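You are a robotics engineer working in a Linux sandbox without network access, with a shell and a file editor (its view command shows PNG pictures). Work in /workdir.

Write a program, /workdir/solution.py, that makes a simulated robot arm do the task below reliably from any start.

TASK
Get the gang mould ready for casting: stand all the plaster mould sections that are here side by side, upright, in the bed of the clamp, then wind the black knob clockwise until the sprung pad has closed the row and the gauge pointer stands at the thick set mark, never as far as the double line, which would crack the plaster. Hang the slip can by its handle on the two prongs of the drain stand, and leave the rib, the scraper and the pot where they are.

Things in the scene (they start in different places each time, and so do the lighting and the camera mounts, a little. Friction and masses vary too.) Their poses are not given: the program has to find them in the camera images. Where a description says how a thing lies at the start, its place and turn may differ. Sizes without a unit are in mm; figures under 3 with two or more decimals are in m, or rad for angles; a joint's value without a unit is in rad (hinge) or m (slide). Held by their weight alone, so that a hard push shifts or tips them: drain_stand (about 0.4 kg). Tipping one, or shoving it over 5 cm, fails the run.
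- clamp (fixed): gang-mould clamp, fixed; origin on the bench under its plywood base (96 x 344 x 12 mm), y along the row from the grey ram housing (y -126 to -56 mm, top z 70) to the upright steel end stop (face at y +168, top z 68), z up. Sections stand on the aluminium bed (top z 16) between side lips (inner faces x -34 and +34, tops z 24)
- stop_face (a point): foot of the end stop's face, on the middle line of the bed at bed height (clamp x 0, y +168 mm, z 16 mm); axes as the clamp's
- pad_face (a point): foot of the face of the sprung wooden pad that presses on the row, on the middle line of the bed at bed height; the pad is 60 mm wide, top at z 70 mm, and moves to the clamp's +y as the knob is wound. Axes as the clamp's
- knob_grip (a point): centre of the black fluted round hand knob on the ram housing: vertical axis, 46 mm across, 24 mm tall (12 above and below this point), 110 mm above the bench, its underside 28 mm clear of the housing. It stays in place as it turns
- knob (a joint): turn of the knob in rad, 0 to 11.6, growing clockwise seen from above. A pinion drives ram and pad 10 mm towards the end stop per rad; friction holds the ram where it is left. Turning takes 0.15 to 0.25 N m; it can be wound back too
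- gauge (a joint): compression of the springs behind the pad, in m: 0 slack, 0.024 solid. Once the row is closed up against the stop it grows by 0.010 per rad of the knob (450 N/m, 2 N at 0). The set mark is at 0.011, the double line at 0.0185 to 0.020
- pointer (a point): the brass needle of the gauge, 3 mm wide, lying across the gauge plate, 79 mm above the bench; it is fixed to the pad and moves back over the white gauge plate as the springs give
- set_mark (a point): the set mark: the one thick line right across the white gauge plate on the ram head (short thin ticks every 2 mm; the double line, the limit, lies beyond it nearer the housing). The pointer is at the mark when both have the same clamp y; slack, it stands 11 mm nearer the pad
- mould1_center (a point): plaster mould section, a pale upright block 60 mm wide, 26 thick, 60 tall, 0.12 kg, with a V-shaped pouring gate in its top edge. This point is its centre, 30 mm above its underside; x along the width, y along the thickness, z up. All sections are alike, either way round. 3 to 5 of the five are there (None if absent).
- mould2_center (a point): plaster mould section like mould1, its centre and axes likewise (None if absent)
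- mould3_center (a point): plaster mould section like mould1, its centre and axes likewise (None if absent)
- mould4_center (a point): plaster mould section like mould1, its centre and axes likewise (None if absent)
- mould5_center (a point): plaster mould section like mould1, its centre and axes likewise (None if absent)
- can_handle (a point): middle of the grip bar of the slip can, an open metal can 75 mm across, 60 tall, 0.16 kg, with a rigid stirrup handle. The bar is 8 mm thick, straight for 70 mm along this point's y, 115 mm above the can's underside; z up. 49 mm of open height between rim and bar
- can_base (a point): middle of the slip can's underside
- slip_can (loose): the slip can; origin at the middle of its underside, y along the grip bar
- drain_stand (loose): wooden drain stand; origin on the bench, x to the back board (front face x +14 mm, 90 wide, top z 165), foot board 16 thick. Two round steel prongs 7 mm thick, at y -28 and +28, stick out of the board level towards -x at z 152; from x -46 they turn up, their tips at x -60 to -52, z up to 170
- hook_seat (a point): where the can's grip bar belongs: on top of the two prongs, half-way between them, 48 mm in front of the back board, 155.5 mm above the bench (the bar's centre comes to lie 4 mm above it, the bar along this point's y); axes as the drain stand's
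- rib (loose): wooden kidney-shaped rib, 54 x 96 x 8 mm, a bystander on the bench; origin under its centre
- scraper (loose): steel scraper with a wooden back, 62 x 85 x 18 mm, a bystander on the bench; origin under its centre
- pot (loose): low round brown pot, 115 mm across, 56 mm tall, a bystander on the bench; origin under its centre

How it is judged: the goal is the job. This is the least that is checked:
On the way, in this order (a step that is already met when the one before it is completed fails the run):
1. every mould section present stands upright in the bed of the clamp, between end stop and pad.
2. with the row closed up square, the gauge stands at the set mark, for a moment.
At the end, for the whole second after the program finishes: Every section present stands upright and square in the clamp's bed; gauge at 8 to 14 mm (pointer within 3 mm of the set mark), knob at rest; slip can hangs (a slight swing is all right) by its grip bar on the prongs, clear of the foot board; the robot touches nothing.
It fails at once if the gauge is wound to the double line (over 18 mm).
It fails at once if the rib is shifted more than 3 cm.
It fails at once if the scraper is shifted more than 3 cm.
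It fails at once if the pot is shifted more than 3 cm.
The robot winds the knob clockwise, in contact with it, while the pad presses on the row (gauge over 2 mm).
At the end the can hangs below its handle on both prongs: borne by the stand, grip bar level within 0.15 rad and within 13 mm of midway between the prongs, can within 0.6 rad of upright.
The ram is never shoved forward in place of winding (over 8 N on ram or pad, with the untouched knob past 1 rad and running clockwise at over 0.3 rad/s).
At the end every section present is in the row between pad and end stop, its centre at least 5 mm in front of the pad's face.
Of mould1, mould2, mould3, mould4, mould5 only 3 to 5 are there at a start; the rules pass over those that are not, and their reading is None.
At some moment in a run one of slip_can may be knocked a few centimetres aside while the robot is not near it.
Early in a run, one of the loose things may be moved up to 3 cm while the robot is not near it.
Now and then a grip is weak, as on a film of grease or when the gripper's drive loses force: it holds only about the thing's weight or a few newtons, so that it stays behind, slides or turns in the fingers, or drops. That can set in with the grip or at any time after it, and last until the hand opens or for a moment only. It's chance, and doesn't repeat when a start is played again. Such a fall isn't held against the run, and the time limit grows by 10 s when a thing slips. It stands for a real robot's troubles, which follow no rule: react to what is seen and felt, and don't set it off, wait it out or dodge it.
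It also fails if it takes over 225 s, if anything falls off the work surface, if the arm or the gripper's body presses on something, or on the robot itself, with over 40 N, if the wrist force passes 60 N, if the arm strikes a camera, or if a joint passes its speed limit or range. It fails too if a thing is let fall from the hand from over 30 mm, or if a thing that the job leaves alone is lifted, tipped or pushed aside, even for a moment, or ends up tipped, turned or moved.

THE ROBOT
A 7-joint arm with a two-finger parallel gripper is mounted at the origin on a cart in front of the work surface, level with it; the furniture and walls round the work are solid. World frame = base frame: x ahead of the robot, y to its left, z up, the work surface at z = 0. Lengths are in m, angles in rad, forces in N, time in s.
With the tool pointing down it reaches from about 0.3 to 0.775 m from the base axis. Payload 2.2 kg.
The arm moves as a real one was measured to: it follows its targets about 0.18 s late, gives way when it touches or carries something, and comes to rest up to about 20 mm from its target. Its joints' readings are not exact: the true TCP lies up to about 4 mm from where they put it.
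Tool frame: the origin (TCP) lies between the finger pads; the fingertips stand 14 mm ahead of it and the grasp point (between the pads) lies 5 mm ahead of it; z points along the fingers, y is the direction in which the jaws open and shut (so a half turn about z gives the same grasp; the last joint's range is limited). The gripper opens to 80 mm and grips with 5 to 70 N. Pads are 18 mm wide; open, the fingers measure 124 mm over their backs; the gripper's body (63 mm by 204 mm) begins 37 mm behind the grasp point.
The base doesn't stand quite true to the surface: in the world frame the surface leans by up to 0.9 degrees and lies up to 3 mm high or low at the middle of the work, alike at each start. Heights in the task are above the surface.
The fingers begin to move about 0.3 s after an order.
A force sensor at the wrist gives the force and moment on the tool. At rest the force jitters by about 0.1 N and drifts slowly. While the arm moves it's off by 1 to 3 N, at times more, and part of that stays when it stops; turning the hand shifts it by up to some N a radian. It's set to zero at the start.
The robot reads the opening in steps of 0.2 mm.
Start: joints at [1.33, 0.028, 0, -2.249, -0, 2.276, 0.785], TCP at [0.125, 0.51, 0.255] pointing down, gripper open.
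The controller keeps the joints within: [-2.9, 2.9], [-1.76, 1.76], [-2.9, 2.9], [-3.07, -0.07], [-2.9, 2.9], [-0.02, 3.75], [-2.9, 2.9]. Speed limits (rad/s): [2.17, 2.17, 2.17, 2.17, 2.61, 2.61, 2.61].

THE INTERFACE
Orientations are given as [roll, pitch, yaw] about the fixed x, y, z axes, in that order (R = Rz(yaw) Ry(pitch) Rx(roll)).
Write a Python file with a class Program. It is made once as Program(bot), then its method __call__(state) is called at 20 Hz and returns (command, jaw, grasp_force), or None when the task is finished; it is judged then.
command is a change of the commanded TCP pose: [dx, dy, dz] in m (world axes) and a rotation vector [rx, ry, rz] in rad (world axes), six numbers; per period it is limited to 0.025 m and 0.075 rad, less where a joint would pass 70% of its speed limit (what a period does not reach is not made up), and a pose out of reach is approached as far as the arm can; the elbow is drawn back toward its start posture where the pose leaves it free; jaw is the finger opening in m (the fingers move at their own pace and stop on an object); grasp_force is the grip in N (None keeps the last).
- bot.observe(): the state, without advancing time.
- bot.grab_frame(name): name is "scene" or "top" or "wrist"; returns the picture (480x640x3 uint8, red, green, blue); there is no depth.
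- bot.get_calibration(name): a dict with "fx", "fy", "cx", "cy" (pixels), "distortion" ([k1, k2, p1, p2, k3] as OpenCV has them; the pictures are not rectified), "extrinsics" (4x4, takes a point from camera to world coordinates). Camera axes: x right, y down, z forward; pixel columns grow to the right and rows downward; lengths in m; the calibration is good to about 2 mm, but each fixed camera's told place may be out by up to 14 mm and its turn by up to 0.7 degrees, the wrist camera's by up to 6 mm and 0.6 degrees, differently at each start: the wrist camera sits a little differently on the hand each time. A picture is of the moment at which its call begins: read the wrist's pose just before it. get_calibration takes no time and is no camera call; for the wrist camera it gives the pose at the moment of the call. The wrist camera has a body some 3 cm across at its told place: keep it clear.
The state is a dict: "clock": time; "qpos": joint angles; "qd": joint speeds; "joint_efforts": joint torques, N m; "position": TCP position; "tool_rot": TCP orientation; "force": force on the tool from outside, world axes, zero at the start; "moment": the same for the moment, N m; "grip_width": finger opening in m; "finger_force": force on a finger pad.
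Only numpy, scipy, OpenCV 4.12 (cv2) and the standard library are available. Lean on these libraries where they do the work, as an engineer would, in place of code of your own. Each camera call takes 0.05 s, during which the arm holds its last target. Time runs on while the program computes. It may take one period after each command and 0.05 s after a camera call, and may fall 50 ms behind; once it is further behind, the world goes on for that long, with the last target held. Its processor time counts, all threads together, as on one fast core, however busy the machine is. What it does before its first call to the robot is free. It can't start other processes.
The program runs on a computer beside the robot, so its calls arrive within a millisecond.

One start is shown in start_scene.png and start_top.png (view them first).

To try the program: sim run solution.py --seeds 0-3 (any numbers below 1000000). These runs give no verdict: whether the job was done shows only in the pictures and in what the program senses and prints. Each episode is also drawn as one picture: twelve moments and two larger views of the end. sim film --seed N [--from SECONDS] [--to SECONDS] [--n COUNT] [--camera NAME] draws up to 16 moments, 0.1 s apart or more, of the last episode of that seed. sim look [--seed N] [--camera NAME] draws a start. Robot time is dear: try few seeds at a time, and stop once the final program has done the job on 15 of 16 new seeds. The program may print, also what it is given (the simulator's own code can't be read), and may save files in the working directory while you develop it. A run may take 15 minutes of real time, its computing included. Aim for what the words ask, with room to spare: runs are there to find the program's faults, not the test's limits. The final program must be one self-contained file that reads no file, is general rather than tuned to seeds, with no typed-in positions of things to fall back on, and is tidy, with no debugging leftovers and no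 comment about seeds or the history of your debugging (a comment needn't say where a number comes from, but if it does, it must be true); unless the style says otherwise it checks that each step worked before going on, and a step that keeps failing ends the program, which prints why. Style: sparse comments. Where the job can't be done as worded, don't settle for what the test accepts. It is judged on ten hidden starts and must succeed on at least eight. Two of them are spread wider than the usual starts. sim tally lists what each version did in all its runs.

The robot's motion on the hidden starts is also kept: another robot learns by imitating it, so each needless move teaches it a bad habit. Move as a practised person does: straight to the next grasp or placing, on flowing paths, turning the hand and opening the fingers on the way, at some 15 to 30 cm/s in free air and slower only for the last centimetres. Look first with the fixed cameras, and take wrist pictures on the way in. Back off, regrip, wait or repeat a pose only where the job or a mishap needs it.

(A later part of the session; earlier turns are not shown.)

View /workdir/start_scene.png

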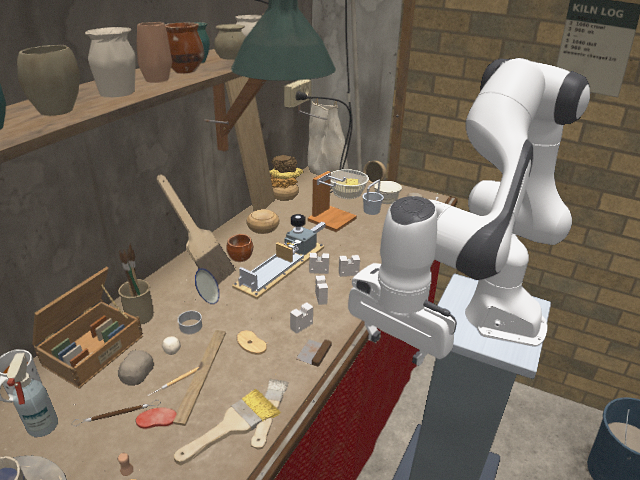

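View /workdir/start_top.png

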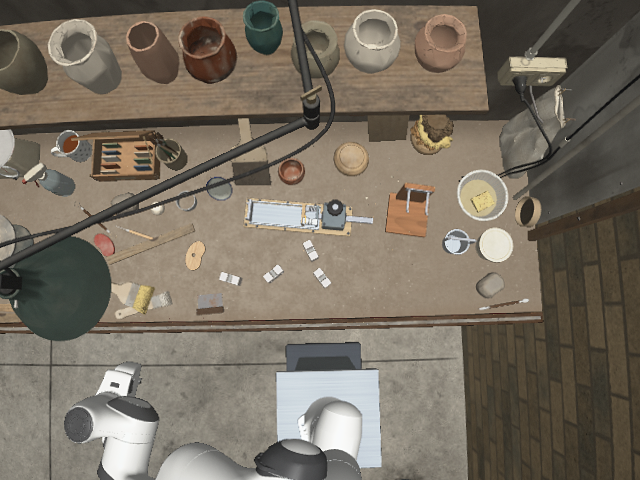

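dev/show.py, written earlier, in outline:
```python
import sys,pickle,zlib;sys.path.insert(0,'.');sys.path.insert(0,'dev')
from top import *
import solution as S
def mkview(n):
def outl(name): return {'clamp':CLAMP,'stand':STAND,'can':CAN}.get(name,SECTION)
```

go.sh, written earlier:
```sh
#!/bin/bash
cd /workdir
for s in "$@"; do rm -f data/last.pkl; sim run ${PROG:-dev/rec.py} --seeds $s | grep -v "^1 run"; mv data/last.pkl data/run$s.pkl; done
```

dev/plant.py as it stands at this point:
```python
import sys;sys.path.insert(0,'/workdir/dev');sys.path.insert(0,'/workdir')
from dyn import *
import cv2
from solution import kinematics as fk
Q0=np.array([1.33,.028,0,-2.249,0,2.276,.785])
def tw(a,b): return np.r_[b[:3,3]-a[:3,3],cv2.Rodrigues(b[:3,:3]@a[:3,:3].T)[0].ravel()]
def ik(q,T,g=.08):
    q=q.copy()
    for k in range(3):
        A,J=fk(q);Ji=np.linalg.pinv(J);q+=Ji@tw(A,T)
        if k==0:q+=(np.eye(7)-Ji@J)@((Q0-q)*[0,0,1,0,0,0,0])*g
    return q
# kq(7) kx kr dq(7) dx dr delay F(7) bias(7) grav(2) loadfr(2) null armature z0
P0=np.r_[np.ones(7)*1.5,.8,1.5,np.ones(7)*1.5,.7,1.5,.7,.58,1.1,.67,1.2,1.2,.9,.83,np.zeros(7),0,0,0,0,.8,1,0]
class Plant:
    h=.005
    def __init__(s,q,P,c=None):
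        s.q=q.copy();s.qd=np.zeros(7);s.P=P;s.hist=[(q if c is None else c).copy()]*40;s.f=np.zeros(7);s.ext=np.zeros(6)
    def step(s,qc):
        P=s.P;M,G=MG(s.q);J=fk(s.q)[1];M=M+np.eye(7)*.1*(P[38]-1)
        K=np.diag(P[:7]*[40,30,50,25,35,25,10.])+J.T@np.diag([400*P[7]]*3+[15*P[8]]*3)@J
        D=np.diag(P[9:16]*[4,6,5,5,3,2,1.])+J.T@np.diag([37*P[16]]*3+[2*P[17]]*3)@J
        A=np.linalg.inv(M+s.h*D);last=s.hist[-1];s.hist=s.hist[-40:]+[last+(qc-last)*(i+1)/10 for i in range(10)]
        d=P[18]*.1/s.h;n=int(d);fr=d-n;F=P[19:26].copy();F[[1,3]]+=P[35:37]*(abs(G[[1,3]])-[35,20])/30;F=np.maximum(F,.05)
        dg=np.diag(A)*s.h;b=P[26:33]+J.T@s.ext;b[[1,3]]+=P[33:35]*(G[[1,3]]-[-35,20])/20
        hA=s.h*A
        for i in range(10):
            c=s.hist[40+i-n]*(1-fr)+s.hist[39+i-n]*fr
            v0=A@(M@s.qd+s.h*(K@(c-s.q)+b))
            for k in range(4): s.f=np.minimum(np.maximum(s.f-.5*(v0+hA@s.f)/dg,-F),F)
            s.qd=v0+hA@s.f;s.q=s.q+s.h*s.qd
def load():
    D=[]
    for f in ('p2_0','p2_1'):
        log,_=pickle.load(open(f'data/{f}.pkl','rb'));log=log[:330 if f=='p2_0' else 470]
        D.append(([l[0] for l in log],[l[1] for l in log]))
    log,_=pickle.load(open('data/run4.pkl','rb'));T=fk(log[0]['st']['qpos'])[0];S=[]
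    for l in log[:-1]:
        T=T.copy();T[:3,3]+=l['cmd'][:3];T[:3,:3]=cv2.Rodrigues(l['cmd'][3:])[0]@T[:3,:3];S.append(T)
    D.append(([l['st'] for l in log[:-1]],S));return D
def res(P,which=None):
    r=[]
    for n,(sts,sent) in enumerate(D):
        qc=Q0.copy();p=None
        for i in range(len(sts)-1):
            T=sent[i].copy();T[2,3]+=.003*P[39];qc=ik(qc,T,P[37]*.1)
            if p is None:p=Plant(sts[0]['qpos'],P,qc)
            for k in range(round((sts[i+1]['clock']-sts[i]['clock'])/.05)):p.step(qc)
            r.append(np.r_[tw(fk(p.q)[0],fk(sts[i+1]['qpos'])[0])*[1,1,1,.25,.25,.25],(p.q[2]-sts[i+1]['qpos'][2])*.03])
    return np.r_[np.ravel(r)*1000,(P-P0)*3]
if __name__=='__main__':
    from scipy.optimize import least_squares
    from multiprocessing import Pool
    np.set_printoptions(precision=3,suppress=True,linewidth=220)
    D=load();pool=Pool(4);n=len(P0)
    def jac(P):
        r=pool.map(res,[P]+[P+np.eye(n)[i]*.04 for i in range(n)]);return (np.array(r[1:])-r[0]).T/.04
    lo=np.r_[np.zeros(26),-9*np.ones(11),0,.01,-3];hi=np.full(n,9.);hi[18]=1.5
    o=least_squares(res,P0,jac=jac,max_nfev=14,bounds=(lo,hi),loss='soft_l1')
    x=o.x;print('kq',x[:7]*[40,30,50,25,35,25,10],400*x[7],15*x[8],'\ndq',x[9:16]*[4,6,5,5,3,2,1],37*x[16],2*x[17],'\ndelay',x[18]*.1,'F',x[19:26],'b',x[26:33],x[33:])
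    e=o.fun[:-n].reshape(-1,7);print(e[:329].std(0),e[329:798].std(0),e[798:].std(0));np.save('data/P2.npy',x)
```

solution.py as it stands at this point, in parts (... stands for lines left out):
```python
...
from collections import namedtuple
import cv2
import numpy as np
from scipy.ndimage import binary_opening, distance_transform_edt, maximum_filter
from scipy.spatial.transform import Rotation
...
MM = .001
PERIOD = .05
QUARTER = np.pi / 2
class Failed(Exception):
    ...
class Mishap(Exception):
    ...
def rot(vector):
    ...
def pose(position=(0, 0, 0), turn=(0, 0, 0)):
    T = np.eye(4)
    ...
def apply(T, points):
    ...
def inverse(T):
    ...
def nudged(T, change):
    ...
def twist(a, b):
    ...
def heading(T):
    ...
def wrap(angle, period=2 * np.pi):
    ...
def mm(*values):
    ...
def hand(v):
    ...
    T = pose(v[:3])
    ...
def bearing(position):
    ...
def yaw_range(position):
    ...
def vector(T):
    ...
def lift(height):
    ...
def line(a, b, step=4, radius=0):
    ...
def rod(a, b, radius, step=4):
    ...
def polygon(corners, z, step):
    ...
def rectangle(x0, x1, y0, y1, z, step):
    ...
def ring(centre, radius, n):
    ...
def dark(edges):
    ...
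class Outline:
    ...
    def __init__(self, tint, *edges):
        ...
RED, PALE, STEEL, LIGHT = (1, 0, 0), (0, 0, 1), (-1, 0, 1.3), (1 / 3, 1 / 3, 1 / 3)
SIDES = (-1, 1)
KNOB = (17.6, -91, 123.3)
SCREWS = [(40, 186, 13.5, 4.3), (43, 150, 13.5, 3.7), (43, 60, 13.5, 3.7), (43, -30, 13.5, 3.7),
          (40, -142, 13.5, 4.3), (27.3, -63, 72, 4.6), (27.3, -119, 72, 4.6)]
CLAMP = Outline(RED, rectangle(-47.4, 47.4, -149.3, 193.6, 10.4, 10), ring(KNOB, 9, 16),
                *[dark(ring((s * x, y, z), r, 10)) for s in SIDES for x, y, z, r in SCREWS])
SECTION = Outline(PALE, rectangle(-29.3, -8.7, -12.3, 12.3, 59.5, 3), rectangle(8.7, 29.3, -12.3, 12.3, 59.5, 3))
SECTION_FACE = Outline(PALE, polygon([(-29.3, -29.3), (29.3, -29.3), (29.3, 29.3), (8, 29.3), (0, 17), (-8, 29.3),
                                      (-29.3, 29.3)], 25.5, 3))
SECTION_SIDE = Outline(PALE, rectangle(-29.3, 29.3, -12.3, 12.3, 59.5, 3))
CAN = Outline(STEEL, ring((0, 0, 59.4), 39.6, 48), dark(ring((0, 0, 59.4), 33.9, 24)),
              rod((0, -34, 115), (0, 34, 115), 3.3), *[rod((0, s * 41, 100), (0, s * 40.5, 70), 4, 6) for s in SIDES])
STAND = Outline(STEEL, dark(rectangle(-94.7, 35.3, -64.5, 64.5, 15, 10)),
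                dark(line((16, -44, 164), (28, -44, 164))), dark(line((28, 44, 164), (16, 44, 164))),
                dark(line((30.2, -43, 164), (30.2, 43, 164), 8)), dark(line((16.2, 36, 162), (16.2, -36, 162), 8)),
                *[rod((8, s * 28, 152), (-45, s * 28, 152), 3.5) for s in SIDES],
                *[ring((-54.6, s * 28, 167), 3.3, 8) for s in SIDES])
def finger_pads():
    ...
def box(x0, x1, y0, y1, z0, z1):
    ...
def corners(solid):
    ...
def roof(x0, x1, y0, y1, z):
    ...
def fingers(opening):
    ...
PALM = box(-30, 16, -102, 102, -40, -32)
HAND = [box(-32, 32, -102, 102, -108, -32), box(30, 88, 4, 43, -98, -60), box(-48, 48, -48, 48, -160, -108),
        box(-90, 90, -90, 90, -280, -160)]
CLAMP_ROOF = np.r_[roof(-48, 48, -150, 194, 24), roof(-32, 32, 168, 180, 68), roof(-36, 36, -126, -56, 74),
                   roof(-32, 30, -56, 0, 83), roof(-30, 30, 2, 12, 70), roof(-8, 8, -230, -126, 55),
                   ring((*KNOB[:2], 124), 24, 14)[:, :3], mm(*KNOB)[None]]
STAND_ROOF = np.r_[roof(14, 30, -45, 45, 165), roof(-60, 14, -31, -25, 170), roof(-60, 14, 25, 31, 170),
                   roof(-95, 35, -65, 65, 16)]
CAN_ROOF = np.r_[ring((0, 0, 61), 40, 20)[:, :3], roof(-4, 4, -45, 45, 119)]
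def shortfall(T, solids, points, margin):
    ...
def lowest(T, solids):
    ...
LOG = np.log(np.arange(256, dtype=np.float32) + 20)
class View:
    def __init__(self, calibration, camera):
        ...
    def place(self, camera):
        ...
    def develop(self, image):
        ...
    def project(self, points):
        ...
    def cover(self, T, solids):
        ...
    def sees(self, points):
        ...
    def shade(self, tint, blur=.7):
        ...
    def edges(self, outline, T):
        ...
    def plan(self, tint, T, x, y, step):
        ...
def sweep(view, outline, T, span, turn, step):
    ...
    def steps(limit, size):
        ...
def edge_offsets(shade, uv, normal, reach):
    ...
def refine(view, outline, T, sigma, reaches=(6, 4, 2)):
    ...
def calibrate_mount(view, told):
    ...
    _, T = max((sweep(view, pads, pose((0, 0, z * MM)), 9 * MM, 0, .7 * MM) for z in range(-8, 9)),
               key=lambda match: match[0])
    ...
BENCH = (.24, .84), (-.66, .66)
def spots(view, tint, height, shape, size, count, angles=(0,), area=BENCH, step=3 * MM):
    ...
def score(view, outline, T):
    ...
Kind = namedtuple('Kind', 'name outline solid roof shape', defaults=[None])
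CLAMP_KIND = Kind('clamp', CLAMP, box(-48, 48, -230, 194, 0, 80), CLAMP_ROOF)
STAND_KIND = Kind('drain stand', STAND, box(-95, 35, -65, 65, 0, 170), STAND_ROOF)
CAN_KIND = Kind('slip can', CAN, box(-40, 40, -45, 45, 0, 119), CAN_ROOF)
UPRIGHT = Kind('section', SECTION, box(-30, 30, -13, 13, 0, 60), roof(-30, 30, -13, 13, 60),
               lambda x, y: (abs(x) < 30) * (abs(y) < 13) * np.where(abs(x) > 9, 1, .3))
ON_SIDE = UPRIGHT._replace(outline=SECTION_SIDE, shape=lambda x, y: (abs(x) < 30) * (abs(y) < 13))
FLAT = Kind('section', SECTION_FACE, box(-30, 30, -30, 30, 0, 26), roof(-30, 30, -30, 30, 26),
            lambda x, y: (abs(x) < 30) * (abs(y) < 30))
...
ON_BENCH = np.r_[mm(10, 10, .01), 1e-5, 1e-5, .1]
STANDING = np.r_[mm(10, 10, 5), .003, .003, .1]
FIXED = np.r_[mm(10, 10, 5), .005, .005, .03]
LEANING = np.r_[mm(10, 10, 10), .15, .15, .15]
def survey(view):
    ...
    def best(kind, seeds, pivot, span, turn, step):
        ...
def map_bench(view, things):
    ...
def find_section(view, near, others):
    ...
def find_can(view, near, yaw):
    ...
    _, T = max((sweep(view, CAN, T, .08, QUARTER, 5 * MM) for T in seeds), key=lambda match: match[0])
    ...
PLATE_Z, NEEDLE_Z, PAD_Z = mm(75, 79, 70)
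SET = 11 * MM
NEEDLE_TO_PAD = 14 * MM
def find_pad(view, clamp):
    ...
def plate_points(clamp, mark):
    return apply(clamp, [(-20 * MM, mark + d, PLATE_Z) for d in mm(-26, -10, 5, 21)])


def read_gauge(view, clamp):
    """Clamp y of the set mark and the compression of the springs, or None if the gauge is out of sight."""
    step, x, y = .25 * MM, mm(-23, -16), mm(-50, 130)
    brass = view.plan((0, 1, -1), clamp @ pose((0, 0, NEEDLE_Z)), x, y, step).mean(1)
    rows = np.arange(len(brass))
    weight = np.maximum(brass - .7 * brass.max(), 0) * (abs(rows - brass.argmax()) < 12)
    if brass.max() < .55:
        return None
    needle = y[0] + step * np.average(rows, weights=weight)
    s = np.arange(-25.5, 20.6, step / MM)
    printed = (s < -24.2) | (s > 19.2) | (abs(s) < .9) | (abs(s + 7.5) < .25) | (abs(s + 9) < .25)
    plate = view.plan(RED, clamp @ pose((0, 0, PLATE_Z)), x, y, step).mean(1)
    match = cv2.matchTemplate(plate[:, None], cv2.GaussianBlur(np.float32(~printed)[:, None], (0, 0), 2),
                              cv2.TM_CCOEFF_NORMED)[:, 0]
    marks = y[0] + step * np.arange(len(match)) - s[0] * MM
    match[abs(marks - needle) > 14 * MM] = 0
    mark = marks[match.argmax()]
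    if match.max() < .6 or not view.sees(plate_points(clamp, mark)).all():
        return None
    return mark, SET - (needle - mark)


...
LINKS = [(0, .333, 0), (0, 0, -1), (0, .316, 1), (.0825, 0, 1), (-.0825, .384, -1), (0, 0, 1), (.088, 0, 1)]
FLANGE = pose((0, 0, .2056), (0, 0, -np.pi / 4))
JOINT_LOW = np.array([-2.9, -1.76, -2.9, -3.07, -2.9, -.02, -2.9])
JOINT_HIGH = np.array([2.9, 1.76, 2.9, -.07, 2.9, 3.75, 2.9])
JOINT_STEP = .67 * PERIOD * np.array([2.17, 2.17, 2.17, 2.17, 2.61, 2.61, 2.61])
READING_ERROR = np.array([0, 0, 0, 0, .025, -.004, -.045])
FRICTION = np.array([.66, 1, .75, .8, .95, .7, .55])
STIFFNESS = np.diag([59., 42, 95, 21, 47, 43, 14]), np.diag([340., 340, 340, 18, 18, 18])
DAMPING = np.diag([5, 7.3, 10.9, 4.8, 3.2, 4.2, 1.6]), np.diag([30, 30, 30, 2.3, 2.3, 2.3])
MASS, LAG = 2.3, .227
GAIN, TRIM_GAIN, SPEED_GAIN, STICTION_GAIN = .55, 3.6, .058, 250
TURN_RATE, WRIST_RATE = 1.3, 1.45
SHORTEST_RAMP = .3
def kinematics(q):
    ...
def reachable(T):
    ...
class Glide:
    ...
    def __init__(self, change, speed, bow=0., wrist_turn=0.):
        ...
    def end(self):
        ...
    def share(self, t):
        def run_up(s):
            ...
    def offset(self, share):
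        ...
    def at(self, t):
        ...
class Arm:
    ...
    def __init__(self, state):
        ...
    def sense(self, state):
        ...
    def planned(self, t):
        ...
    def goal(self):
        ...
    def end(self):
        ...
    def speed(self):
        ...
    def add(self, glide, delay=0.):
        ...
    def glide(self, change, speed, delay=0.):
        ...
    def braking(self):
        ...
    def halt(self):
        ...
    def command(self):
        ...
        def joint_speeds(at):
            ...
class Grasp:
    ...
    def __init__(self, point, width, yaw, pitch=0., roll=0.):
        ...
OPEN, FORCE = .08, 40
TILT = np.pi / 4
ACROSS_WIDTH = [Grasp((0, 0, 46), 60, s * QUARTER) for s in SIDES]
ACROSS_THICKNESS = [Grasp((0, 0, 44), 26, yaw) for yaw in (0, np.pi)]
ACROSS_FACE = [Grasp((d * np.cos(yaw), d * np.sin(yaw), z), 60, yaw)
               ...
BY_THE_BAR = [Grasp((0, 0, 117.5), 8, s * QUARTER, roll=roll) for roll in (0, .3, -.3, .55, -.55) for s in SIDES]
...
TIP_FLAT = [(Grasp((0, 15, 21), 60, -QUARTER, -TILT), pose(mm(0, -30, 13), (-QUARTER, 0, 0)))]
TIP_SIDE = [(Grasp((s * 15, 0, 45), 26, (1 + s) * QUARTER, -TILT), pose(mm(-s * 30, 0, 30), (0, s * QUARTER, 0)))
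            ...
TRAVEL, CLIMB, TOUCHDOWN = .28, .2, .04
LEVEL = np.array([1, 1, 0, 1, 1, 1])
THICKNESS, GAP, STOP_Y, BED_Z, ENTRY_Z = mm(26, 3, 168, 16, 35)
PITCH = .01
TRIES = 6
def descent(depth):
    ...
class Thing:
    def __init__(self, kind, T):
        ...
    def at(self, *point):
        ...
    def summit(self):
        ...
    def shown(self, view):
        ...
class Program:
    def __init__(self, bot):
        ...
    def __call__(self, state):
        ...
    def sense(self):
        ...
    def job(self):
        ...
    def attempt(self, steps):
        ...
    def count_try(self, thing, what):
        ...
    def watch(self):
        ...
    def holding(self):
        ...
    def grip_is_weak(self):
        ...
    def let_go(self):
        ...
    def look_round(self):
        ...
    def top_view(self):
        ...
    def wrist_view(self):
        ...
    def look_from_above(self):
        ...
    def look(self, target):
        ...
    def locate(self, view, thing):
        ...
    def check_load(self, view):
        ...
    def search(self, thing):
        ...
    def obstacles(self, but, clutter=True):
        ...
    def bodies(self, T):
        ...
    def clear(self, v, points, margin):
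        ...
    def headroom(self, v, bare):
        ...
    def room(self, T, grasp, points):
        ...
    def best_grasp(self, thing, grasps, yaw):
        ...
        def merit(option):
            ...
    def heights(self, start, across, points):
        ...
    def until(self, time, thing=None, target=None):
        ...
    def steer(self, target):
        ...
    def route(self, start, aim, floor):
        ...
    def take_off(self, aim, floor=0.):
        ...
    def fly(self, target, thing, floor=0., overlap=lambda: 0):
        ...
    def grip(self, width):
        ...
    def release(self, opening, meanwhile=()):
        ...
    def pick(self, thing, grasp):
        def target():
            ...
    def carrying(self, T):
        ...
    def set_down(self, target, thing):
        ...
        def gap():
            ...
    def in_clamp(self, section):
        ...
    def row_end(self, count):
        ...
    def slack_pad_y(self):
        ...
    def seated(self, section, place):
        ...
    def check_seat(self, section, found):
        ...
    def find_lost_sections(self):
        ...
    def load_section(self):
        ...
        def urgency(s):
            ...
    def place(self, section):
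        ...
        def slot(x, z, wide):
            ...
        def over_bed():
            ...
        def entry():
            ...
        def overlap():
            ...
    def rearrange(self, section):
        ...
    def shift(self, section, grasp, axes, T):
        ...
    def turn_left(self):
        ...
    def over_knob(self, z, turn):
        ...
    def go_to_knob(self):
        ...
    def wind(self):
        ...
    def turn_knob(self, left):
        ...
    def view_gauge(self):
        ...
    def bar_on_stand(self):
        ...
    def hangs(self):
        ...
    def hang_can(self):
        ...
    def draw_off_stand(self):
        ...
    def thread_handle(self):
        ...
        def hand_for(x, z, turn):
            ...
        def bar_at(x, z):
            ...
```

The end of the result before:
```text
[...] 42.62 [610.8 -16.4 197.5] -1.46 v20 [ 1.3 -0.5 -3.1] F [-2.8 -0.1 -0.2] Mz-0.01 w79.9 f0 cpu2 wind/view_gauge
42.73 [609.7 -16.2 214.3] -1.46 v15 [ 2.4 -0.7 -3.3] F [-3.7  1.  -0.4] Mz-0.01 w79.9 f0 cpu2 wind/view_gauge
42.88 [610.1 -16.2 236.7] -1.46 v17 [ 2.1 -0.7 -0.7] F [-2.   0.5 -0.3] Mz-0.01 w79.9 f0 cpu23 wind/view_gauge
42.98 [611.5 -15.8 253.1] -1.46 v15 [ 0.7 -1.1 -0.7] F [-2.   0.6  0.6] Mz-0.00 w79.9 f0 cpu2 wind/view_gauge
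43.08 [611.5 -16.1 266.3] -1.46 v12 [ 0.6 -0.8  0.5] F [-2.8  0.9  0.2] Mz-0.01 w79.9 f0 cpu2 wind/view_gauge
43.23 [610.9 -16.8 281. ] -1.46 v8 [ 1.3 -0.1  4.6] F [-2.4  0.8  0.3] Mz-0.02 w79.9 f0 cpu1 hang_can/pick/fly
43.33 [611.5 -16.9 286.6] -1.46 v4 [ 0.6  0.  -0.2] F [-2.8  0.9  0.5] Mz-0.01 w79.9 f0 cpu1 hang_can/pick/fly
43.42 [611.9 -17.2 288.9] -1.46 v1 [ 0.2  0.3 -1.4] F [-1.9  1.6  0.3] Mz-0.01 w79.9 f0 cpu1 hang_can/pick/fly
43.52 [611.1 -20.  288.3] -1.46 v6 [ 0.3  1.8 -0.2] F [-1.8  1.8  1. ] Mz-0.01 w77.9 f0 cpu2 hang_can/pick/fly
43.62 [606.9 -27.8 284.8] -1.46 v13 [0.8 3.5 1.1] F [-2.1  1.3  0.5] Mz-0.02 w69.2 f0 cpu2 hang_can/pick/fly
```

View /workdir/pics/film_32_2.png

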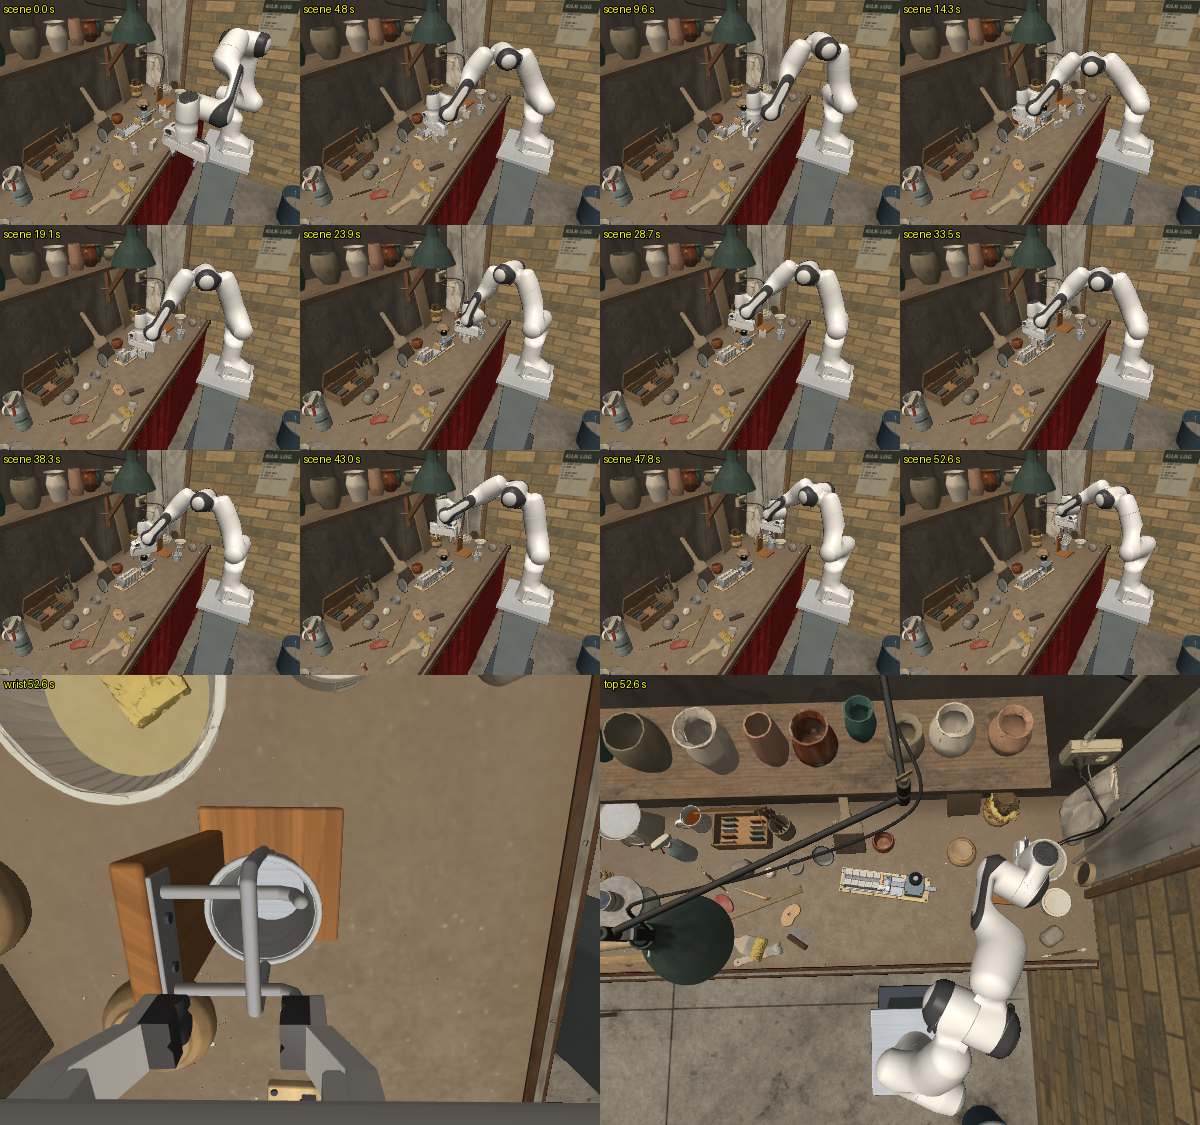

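```bash
cd /workdir && cat > dev/gg.py <<'E'
import sys,pickle;sys.path.insert(0,'.');sys.path.insert(0,'dev')
from show import *
log,notes=pickle.load(open(f'data/run{sys.argv[1]}.pkl','rb'));ims=[]
for n in notes:
    if n['tag']=='gauge' and float(sys.argv[2])<n['t']<float(sys.argv[3]):
        v=mkview(n);cl=n['clamp'];y=mm(-50,130)
        p=np.dstack([v.plan(t,cl@pose((0,0,.075)),mm(-40,10),y,.25*MM) for t in np.eye(3)[::-1]]);a=np.uint8(np.exp(p)-19.5)
        cv2.line(a,(68,0),(68,720),(0,255,0));cv2.line(a,(96,0),(96,720),(0,255,0))
        brass=v.plan((0,1,-1),cl@pose((0,0,NEEDLE_Z)),mm(-23,-16),y,.25*MM).mean(1);print(n['t'],brass.max(),brass.argmax()/4-50,n['a'],read_gauge(v,cl))
        im=draw(v,[],1);im[v.open==0]=im[v.open==0]*.8+[40,0,0];ims.append(np.hstack([a,np.pad(im[:,120:520],((0,240),(0,0),(0,0)))]))
cv2.imwrite('dev/m.png',np.hstack(ims[:3]))
E
python3 dev/gg.py 2 42 44
```

View /workdir/dev/m.png

```text
42.525 0.74861866 24.0 [None] None
42.825 0.77135366 23.75 [None] None
43.125 0.74711984 24.0 [(np.float64(0.024), np.float64(0.011122460163566366))] None
```

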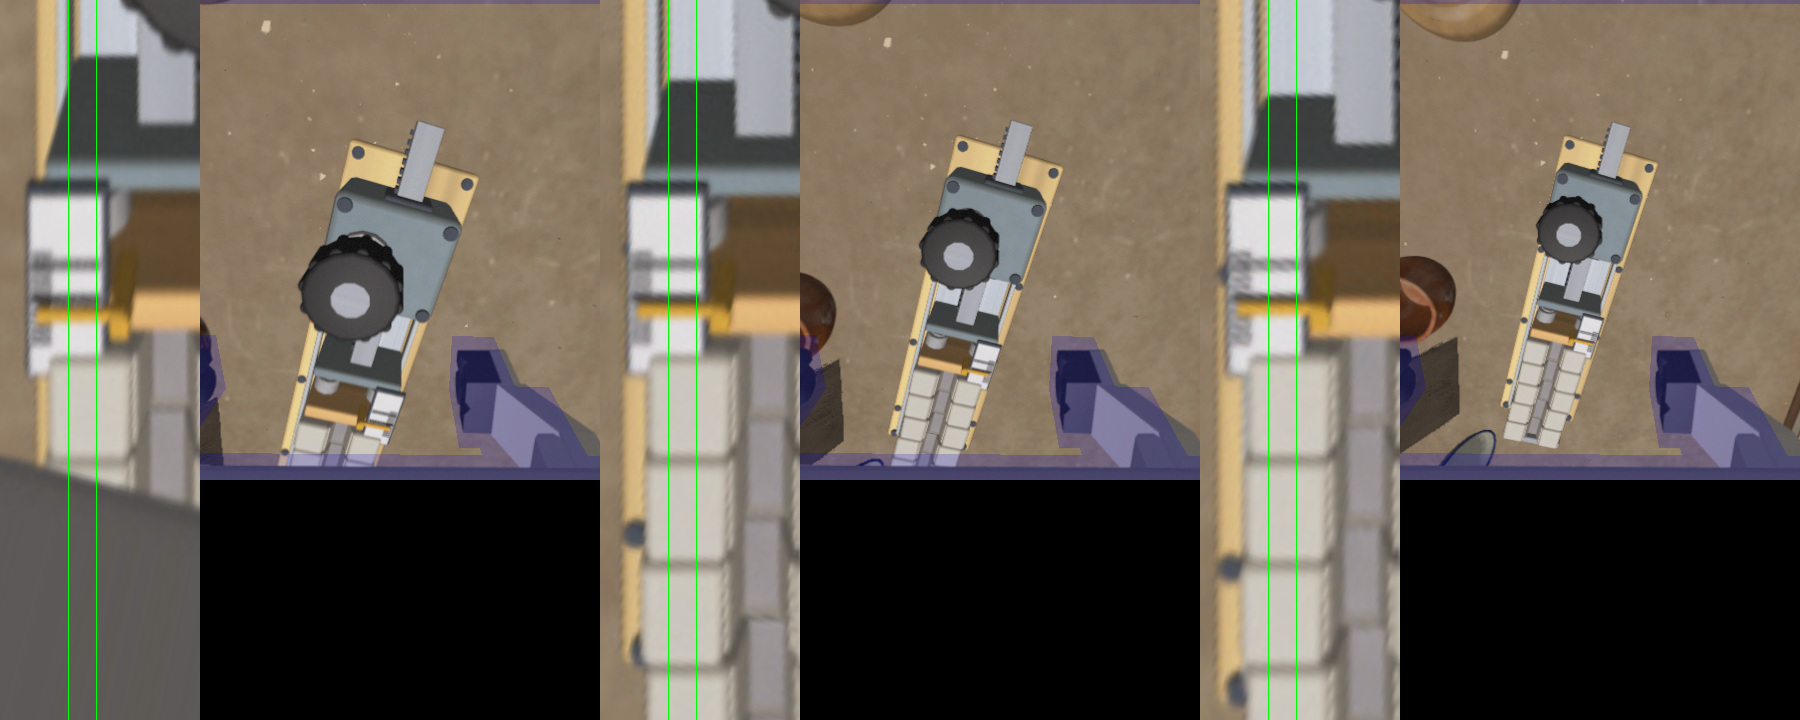

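```bash
cd /workdir && python3 - <<'E'
s=open('solution.py').read()
def rep(a,b,n=1):
    global s
    assert s.count(a)==n,(a,s.count(a))
    s=s.replace(a,b)
rep("s = np.arange(-25.5, 20.6, step / MM)","s = np.arange(-26, 5, step / MM)")
rep("(s < -24.2) | (s > 19.2) | (abs(s) < .9)","(s < -24.2) | (abs(s) < .9)")
rep("mm(-26, -10, 5, 21)","mm(-26, -10, 5, 15)")
open('solution.py','w').write(s)
E
cat > dev/g2.py <<'E'
import sys,pickle;sys.path.insert(0,'.');sys.path.insert(0,'dev')
from show import *
_m=cv2.matchTemplate;last=[]
def mt(*a): r=_m(*a);last.append(r);return r
cv2.matchTemplate=mt
for f in sys.argv[1:]:
  log,notes=pickle.load(open(f'data/{f}.pkl','rb'))
  for n in notes:
    if n['tag']=='gauge':
        last.clear();r=read_gauge(mkview(n),n['clamp'])
        if last: print(f"{n['t']:.1f}",r and (np.array(r)*1000).round(1),round(float(last[0].max()),2),end=' | ')
  print()
E
python3 dev/g2.py old4 run2
```

```text
33.4 [-16.   -0.6] 0.86 | 33.6 [-16.   -0.5] 0.85 | 33.9 [-16.   -0.4] 0.84 | 34.1 [-16.   -0.3] 0.85 | 34.4 [-16.   -0.3] 0.86 | 34.6 [-16.   -0.4] 0.83 | 34.9 [-15.8  -0.3] 0.81 | 35.1 [-16.   -0.3] 0.81 | 35.4 [-15.8  -0.1] 0.8 | 42.1 None 0.71 | 43.3 None 0.74 | 43.6 [22.  -0.4] 0.74 | 43.8 [22.  -0.4] 0.74 | 44.1 [22.5 -0.3] 0.73 | 48.8 None 0.75 | 49.1 [50.  11.2] 0.79 | 
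32.2 [-16.   -0.2] 0.86 | 32.6 [-16.   -0.6] 0.88 | 35.9 [-16.2  -0.4] 0.86 | 36.4 [-16.   -0.2] 0.86 | 36.7 [-16.   -0.2] 0.83 | 37.0 [-16.   -0.2] 0.81 | 42.5 None 0.6 | 42.8 [24.  11.2] 0.71 | 43.1 [24.  11.1] 0.78 |
```

```bash
cd /workdir && sed -i 's/if match.max() < .6 or not/if match.max() < .5 or not/' solution.py && dev/go.sh 3 10 21; python3 dev/g2.py run3 run10 run21
```

```text
seed 3: ran (55.81 s, 1.16 s of it while the program computed)
  peaks (forces smoothed over 0.04 s; joint_speed as a share of its limit): {'wrist_N': 7.58, 'joint_speed': 0.6}
  printed:
    4.1 s: the grip on the section is weak
    Done: 5 sections clamped, gauge at 10.9 mm, can hung
seed 3 drawn, picture: /workdir/pics/film_33_3.png
seed 10: ran (53.2 s, 0.65 s of it while the program computed)
  peaks (forces smoothed over 0.04 s; joint_speed as a share of its limit): {'wrist_N': 10.31, 'joint_speed': 0.57}
  printed:
    20.4 s: the hand is held up
    Done: 3 sections clamped, gauge at 10.7 mm, can hung
seed 10 drawn, picture: /workdir/pics/film_34_10.png
seed 21: ran (46.85 s, 0.45 s of it while the program computed)
  peaks (forces smoothed over 0.04 s; joint_speed as a share of its limit): {'wrist_N': 5.18, 'joint_speed': 0.57}
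  printed:
    Done: 3 sections clamped, gauge at 11.0 mm, can hung
seed 21 drawn, picture: /workdir/pics/film_35_21.png
38.9 [-22.5  -0.6] 0.83 | 39.5 [-22.   -0.3] 0.84 | 39.9 [-21.8  -0.2] 0.78 | 40.3 [-22.   -0.4] 0.77 | 46.2 [25.  10.9] 0.57 | 
22.0 [-17.2  -0.6] 0.81 | 27.5 [-17.2  -0.4] 0.82 | 28.3 [-16.8  -0.1] 0.83 | 28.7 [-16.8  -0.1] 0.78 | 29.0 [-16.8  -0.1] 0.77 | 44.1 [76.  10.8] 0.6 | 
20.7 [-15.2  -0.4] 0.87 | 21.4 [-15.5  -0.3] 0.84 | 21.8 [-15.2  -0.1] 0.82 | 22.1 [-15.2  -0.1] 0.79 | 37.1 [75.8 11. ] 0.66 |
```

```bash
cd /workdir && python3 dev/show.py 10 phases | sed -n 10,50p; python3 dev/show.py 10 log 19 22 2;  python3 dev/show.py 3 phases | head -14; python3 dev/plot.py 10
```

View /workdir/dev/p.png

View /workdir/pics/film_34_10.png

```text
7.36 load_section/pick/fly [ 0.3 -0.9 -2. ]
9.06 load_section/pick/fly/until [-0.5 -0.5 -0.6]
10.06 load_section/pick/grip/until [-1.1  0.2  0.2]
10.41 load_section/pick/grip [ 0.1 -0.2  0.9]
10.72 load_section/place/fly [ 0.2 -0.2  0.7]
12.28 load_section/place/until [-0.2  0.5  0.9]
13.12 load_section/place/set_down [-1.4 -1.5  0.8]
14.68 load_section/place/release [-0.  -0.5 -0.1]
15.12 load_section/rearrange/shift/pick/fly [-0.8 -1.2 -0.9]
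16.68 load_section/rearrange/shift/pick/fly/until [0.1 1.3 0.2]
17.68 load_section/rearrange/shift/pick/grip/until [-0.4 -0.1  1.1]
18.02 load_section/rearrange/shift/pick/grip [0.3 0.1 0.6]
18.43 load_section/rearrange/shift/fly [-0.1  0.3  0.4]
19.07 load_section/rearrange/shift/fly/until [-1.7  0.8  2.8]
19.62 load_section/rearrange/shift/set_down [ 1.3 -0.  -1.1]
20.32 load_section/rearrange/shift/release [ 0.  -0.2 -0.9]
20.38 let_go/release [ 0.1 -0.2 -1.3]
20.68 load_section/pick/fly [-0.7 -0.3 -1.5]
21.98 load_section/pick/fly/until [ 2.5 -0.1  0.2]
22.98 load_section/pick/grip/until [-0.5  0.1  1.5]
23.32 load_section/pick/grip [0.5 0.6 1.7]
23.57 load_section/place/fly [-0.2 -0.2  1.4]
24.32 load_section/place/until [-0.1  1.2  0. ]
25.18 load_section/place/set_down [-1.5 -1.6 -0.6]
26.23 load_section/place/release [ 1.3 -0.9 -0.5]
26.57 load_section/go_to_knob/fly [ 0.2 -0.5 -1.7]
28.23 load_section/go_to_knob/fly/until [0.  0.2 0.9]
29.23 wind/turn_knob/grip/until [1.7 0.3 0.5]
29.57 wind/turn_knob/grip [-0.1 -0.5  0.3]
29.98 wind/turn_knob [-0.3 -0.7  0.4]
34.17 wind/turn_knob/release [ 0.5 -0.7  0.2]
34.52 wind/turn_knob/until [ 0.1 -0.9  0.4]
38.17 wind/turn_knob/grip/until [0.1 0.1 0.1]
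38.52 wind/turn_knob/grip [0.1 0.7 0.2]
38.92 wind/turn_knob [ 0.4 -0.4  1.5]
42.73 wind/turn_knob/release [ 0.3 -0.   1.2]
43.08 wind/view_gauge [ 0.3 -0.2  1.2]
44.12 hang_can/pick/fly [ 1.5 -1.   9.1]
45.58 hang_can/pick/fly/until [ 0.7  0.  -0.3]
46.52 hang_can/pick/grip/until [0.1 0.3 0.4]
46.88 hang_can/pick/grip [0.  0.1 0.8]
19.02 [487.6  24.   50.7] 2.64 v7 [-2.1  0.7  2.4] F [ 1.  -1.7 -2.1] Mz-0.09 w25.9 f40 cpu2 load_section/rearrange/shift/fly
19.12 [486.3  23.9  58.4] 2.65 v8 [-1.1  0.8  2.6] F [ 1.  -1.6 -1.9] Mz-0.07 w25.9 f40 cpu2 load_section/rearrange/shift/fly/until
19.23 [481.5  24.   65.3] 2.65 v9 [-0.4  0.5  0.9] F [ 2.  -2.5 -1. ] Mz-0.08 w25.9 f40 cpu1 load_section/rearrange/shift/fly/until
19.32 [471.4  23.5  68.6] 2.65 v11 [ 0.3  0.5 -1.1] F [ 0.8 -1.5 -1.3] Mz-0.07 w25.9 f40 cpu2 load_section/rearrange/shift/fly/until
19.43 [461.2  23.1  69.2] 2.65 v9 [-0.5  0.4 -2.2] F [ 0.6 -1.9 -0.7] Mz-0.08 w25.9 f40 cpu1 load_section/rearrange/shift/fly/until
19.52 [454.3  23.   66.8] 2.65 v7 [-0.7  0.2 -1.9] F [-0.2 -2.5 -1.3] Mz-0.09 w25.9 f40 cpu1 load_section/rearrange/shift/fly/until
19.68 [449.7  23.3  60.6] 2.65 v4 [ 2.  -0.2 -0.7] F [ 0.6 -1.7 -1.5] Mz-0.09 w25.9 f40 cpu1 load_section/rearrange/shift/set_down
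19.77 [449.   23.5  57.1] 2.65 v3 [ 2.6 -0.5 -0.2] F [ 0.5 -1.8 -1.5] Mz-0.07 w25.9 f40 cpu1 load_section/rearrange/shift/set_down
19.88 [449.   23.6  54.7] 2.66 v2 [ 2.7 -0.5  0.3] F [ 0.5 -1.8 -1.2] Mz-0.08 w25.9 f40 cpu2 load_section/rearrange/shift/set_down
19.98 [449.4  23.6  53.2] 2.66 v2 [ 2.2 -0.5  0.5] F [ 0.3 -2.4 -1.2] Mz-0.07 w25.9 f40 cpu2 load_section/rearrange/shift/set_down
20.07 [450.6  23.5  51.8] 2.66 v2 [ 1.1 -0.5 -0.2] F [ 0.8 -1.9 -1.5] Mz-0.07 w25.9 f40 cpu1 load_section/rearrange/shift/set_down
20.18 [451.5  23.4  49.2] 2.66 v3 [ 0.1 -0.3 -1.2] F [ 1.  -1.9 -1.3] Mz-0.08 w25.9 f40 cpu2 load_section/rearrange/shift/set_down
20.27 [451.7  23.3  45.5] 2.66 v4 [-0.1 -0.2 -1.3] F [ 1.2 -1.5 -1.6] Mz-0.08 w25.9 f40 cpu1 load_section/rearrange/shift/set_down
20.38 [451.6  23.3  42. ] 2.66 v1 [ 0.1 -0.2 -1.3] F [-13.8  -0.8  42.4] Mz-0.11 w25.9 f40 cpu1 let_go/release
20.48 [452.3  23.4  42.1] 2.66 v0 [-0.7 -0.3 -1.5] F [ 0.2 -1.9  0.5] Mz-0.08 w25.9 f40 cpu1 let_go/release
20.57 [452.3  23.4  42.1] 2.66 v0 [-0.7 -0.3 -1.5] F [ 0.4 -2.   0.8] Mz-0.08 w25.9 f40 cpu1 let_go/release
20.68 [452.4  23.4  42.1] 2.66 v0 [-0.7 -0.3 -1.5] F [ 0.6 -1.9  0.1] Mz-0.07 w27.9 f0 cpu13 load_section/pick/fly
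20.77 [452.5  23.3  42.2] 2.66 v0 [-0.9 -0.2 -1.5] F [ 0.6 -2.   0.1] Mz-0.07 w36.5 f0 cpu2 load_section/pick/fly
20.88 [452.4  23.3  42. ] 2.66 v0 [-0.7 -0.2 -1.3] F [ 0.4 -2.2 -0.1] Mz-0.07 w46.5 f0 cpu1 load_section/pick/fly
20.98 [452.5  23.1  42.2] 2.65 v1 [-0.9 -0.  -1.1] F [ 0.7 -2.2 -0.5] Mz-0.07 w56.5 f0 cpu1 load_section/pick/fly
21.07 [454.   22.5  45.8] 2.63 v7 [-2.3  0.6  0.7] F [ 0.4 -1.9 -0.6] Mz-0.05 w66.5 f0 cpu1 load_section/pick/fly
21.18 [454.7  21.4  56.4] 2.57 v15 [-3.1  1.7  3.8] F [ 0.6 -2.1 -1.8] Mz-0.05 w76.3 f0 cpu1 load_section/pick/fly
21.32 [454.8  22.   85.2] 2.43 v21 [-3.2  1.1  1.2] F [ 0.5 -2.8  1.5] Mz-0.12 w79.9 f0 cpu1 load_section/pick/fly
21.43 [453.5  23.8 103. ] 2.35 v14 [-1.9 -0.6 -2.6] F [ 0.4 -0.7  1. ] Mz-0.05 w79.9 f0 cpu1 load_section/pick/fly
21.52 [450.4  23.8 111.9] 2.23 v5 [ 1.1 -0.7 -2.8] F [ 1.  -1.1  0.5] Mz-0.03 w79.9 f0 cpu1 load_section/pick/fly
21.62 [449.3  23.  113.6] 2.10 v1 [ 2.3  0.3 -1.3] F [ 0.4 -1.  -0.7] Mz-0.05 w79.9 f0 cpu1 load_section/pick/fly
21.73 [449.2  22.9 113.6] 1.98 v1 [ 2.5  0.5 -1.2] F [ 0.5 -1.3 -1.3] Mz-0.04 w79.9 f0 cpu1 load_section/pick/fly
21.82 [449.1  23.5 113.4] 1.85 v1 [ 3.   0.2 -1.1] F [ 0.6 -1.2 -0.8] Mz-0.03 w79.9 f0 cpu1 load_section/pick/fly
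21.93 [449.3  24.  112.6] 1.72 v1 [ 3.1 -0.1 -0.2] F [-0.5 -1.2 -0.8] Mz-0.03 w79.9 f0 cpu2 load_section/pick/fly
0.47  [-0.  0. -0.]
0.52 load_section/pick/fly [-0.  0.  0.]
2.32 load_section/pick/fly/until [ 2.4 -2.7 -1.3]
3.27 load_section/pick/grip/until [ 0.1 -0.2  0.8]
3.62 load_section/pick/grip [0.3 0.6 1.5]
3.87 load_section/place/fly [-0.2 -0.7  1.1]
4.07 let_go [-0.3 -0.9 -2.9]
4.82 let_go/release [-1.2  1.4 -2.8]
5.17 load_section/find_lost_sections/search/fly [-0.6  1.6 -0.7]
5.47 load_section/find_lost_sections/search/fly/until [-0.3  1.4 -0.2]
5.97 load_section/find_lost_sections/search/until [-0.1 -1.7 -0. ]
7.11 load_section/pick/fly [ 2.3  2.  -0.7]
7.46 load_section/pick/fly/until [2.9 1.5 0. ]
7.81 load_section/pick/grip/until [ 0.4  2.3 -1.2]
```

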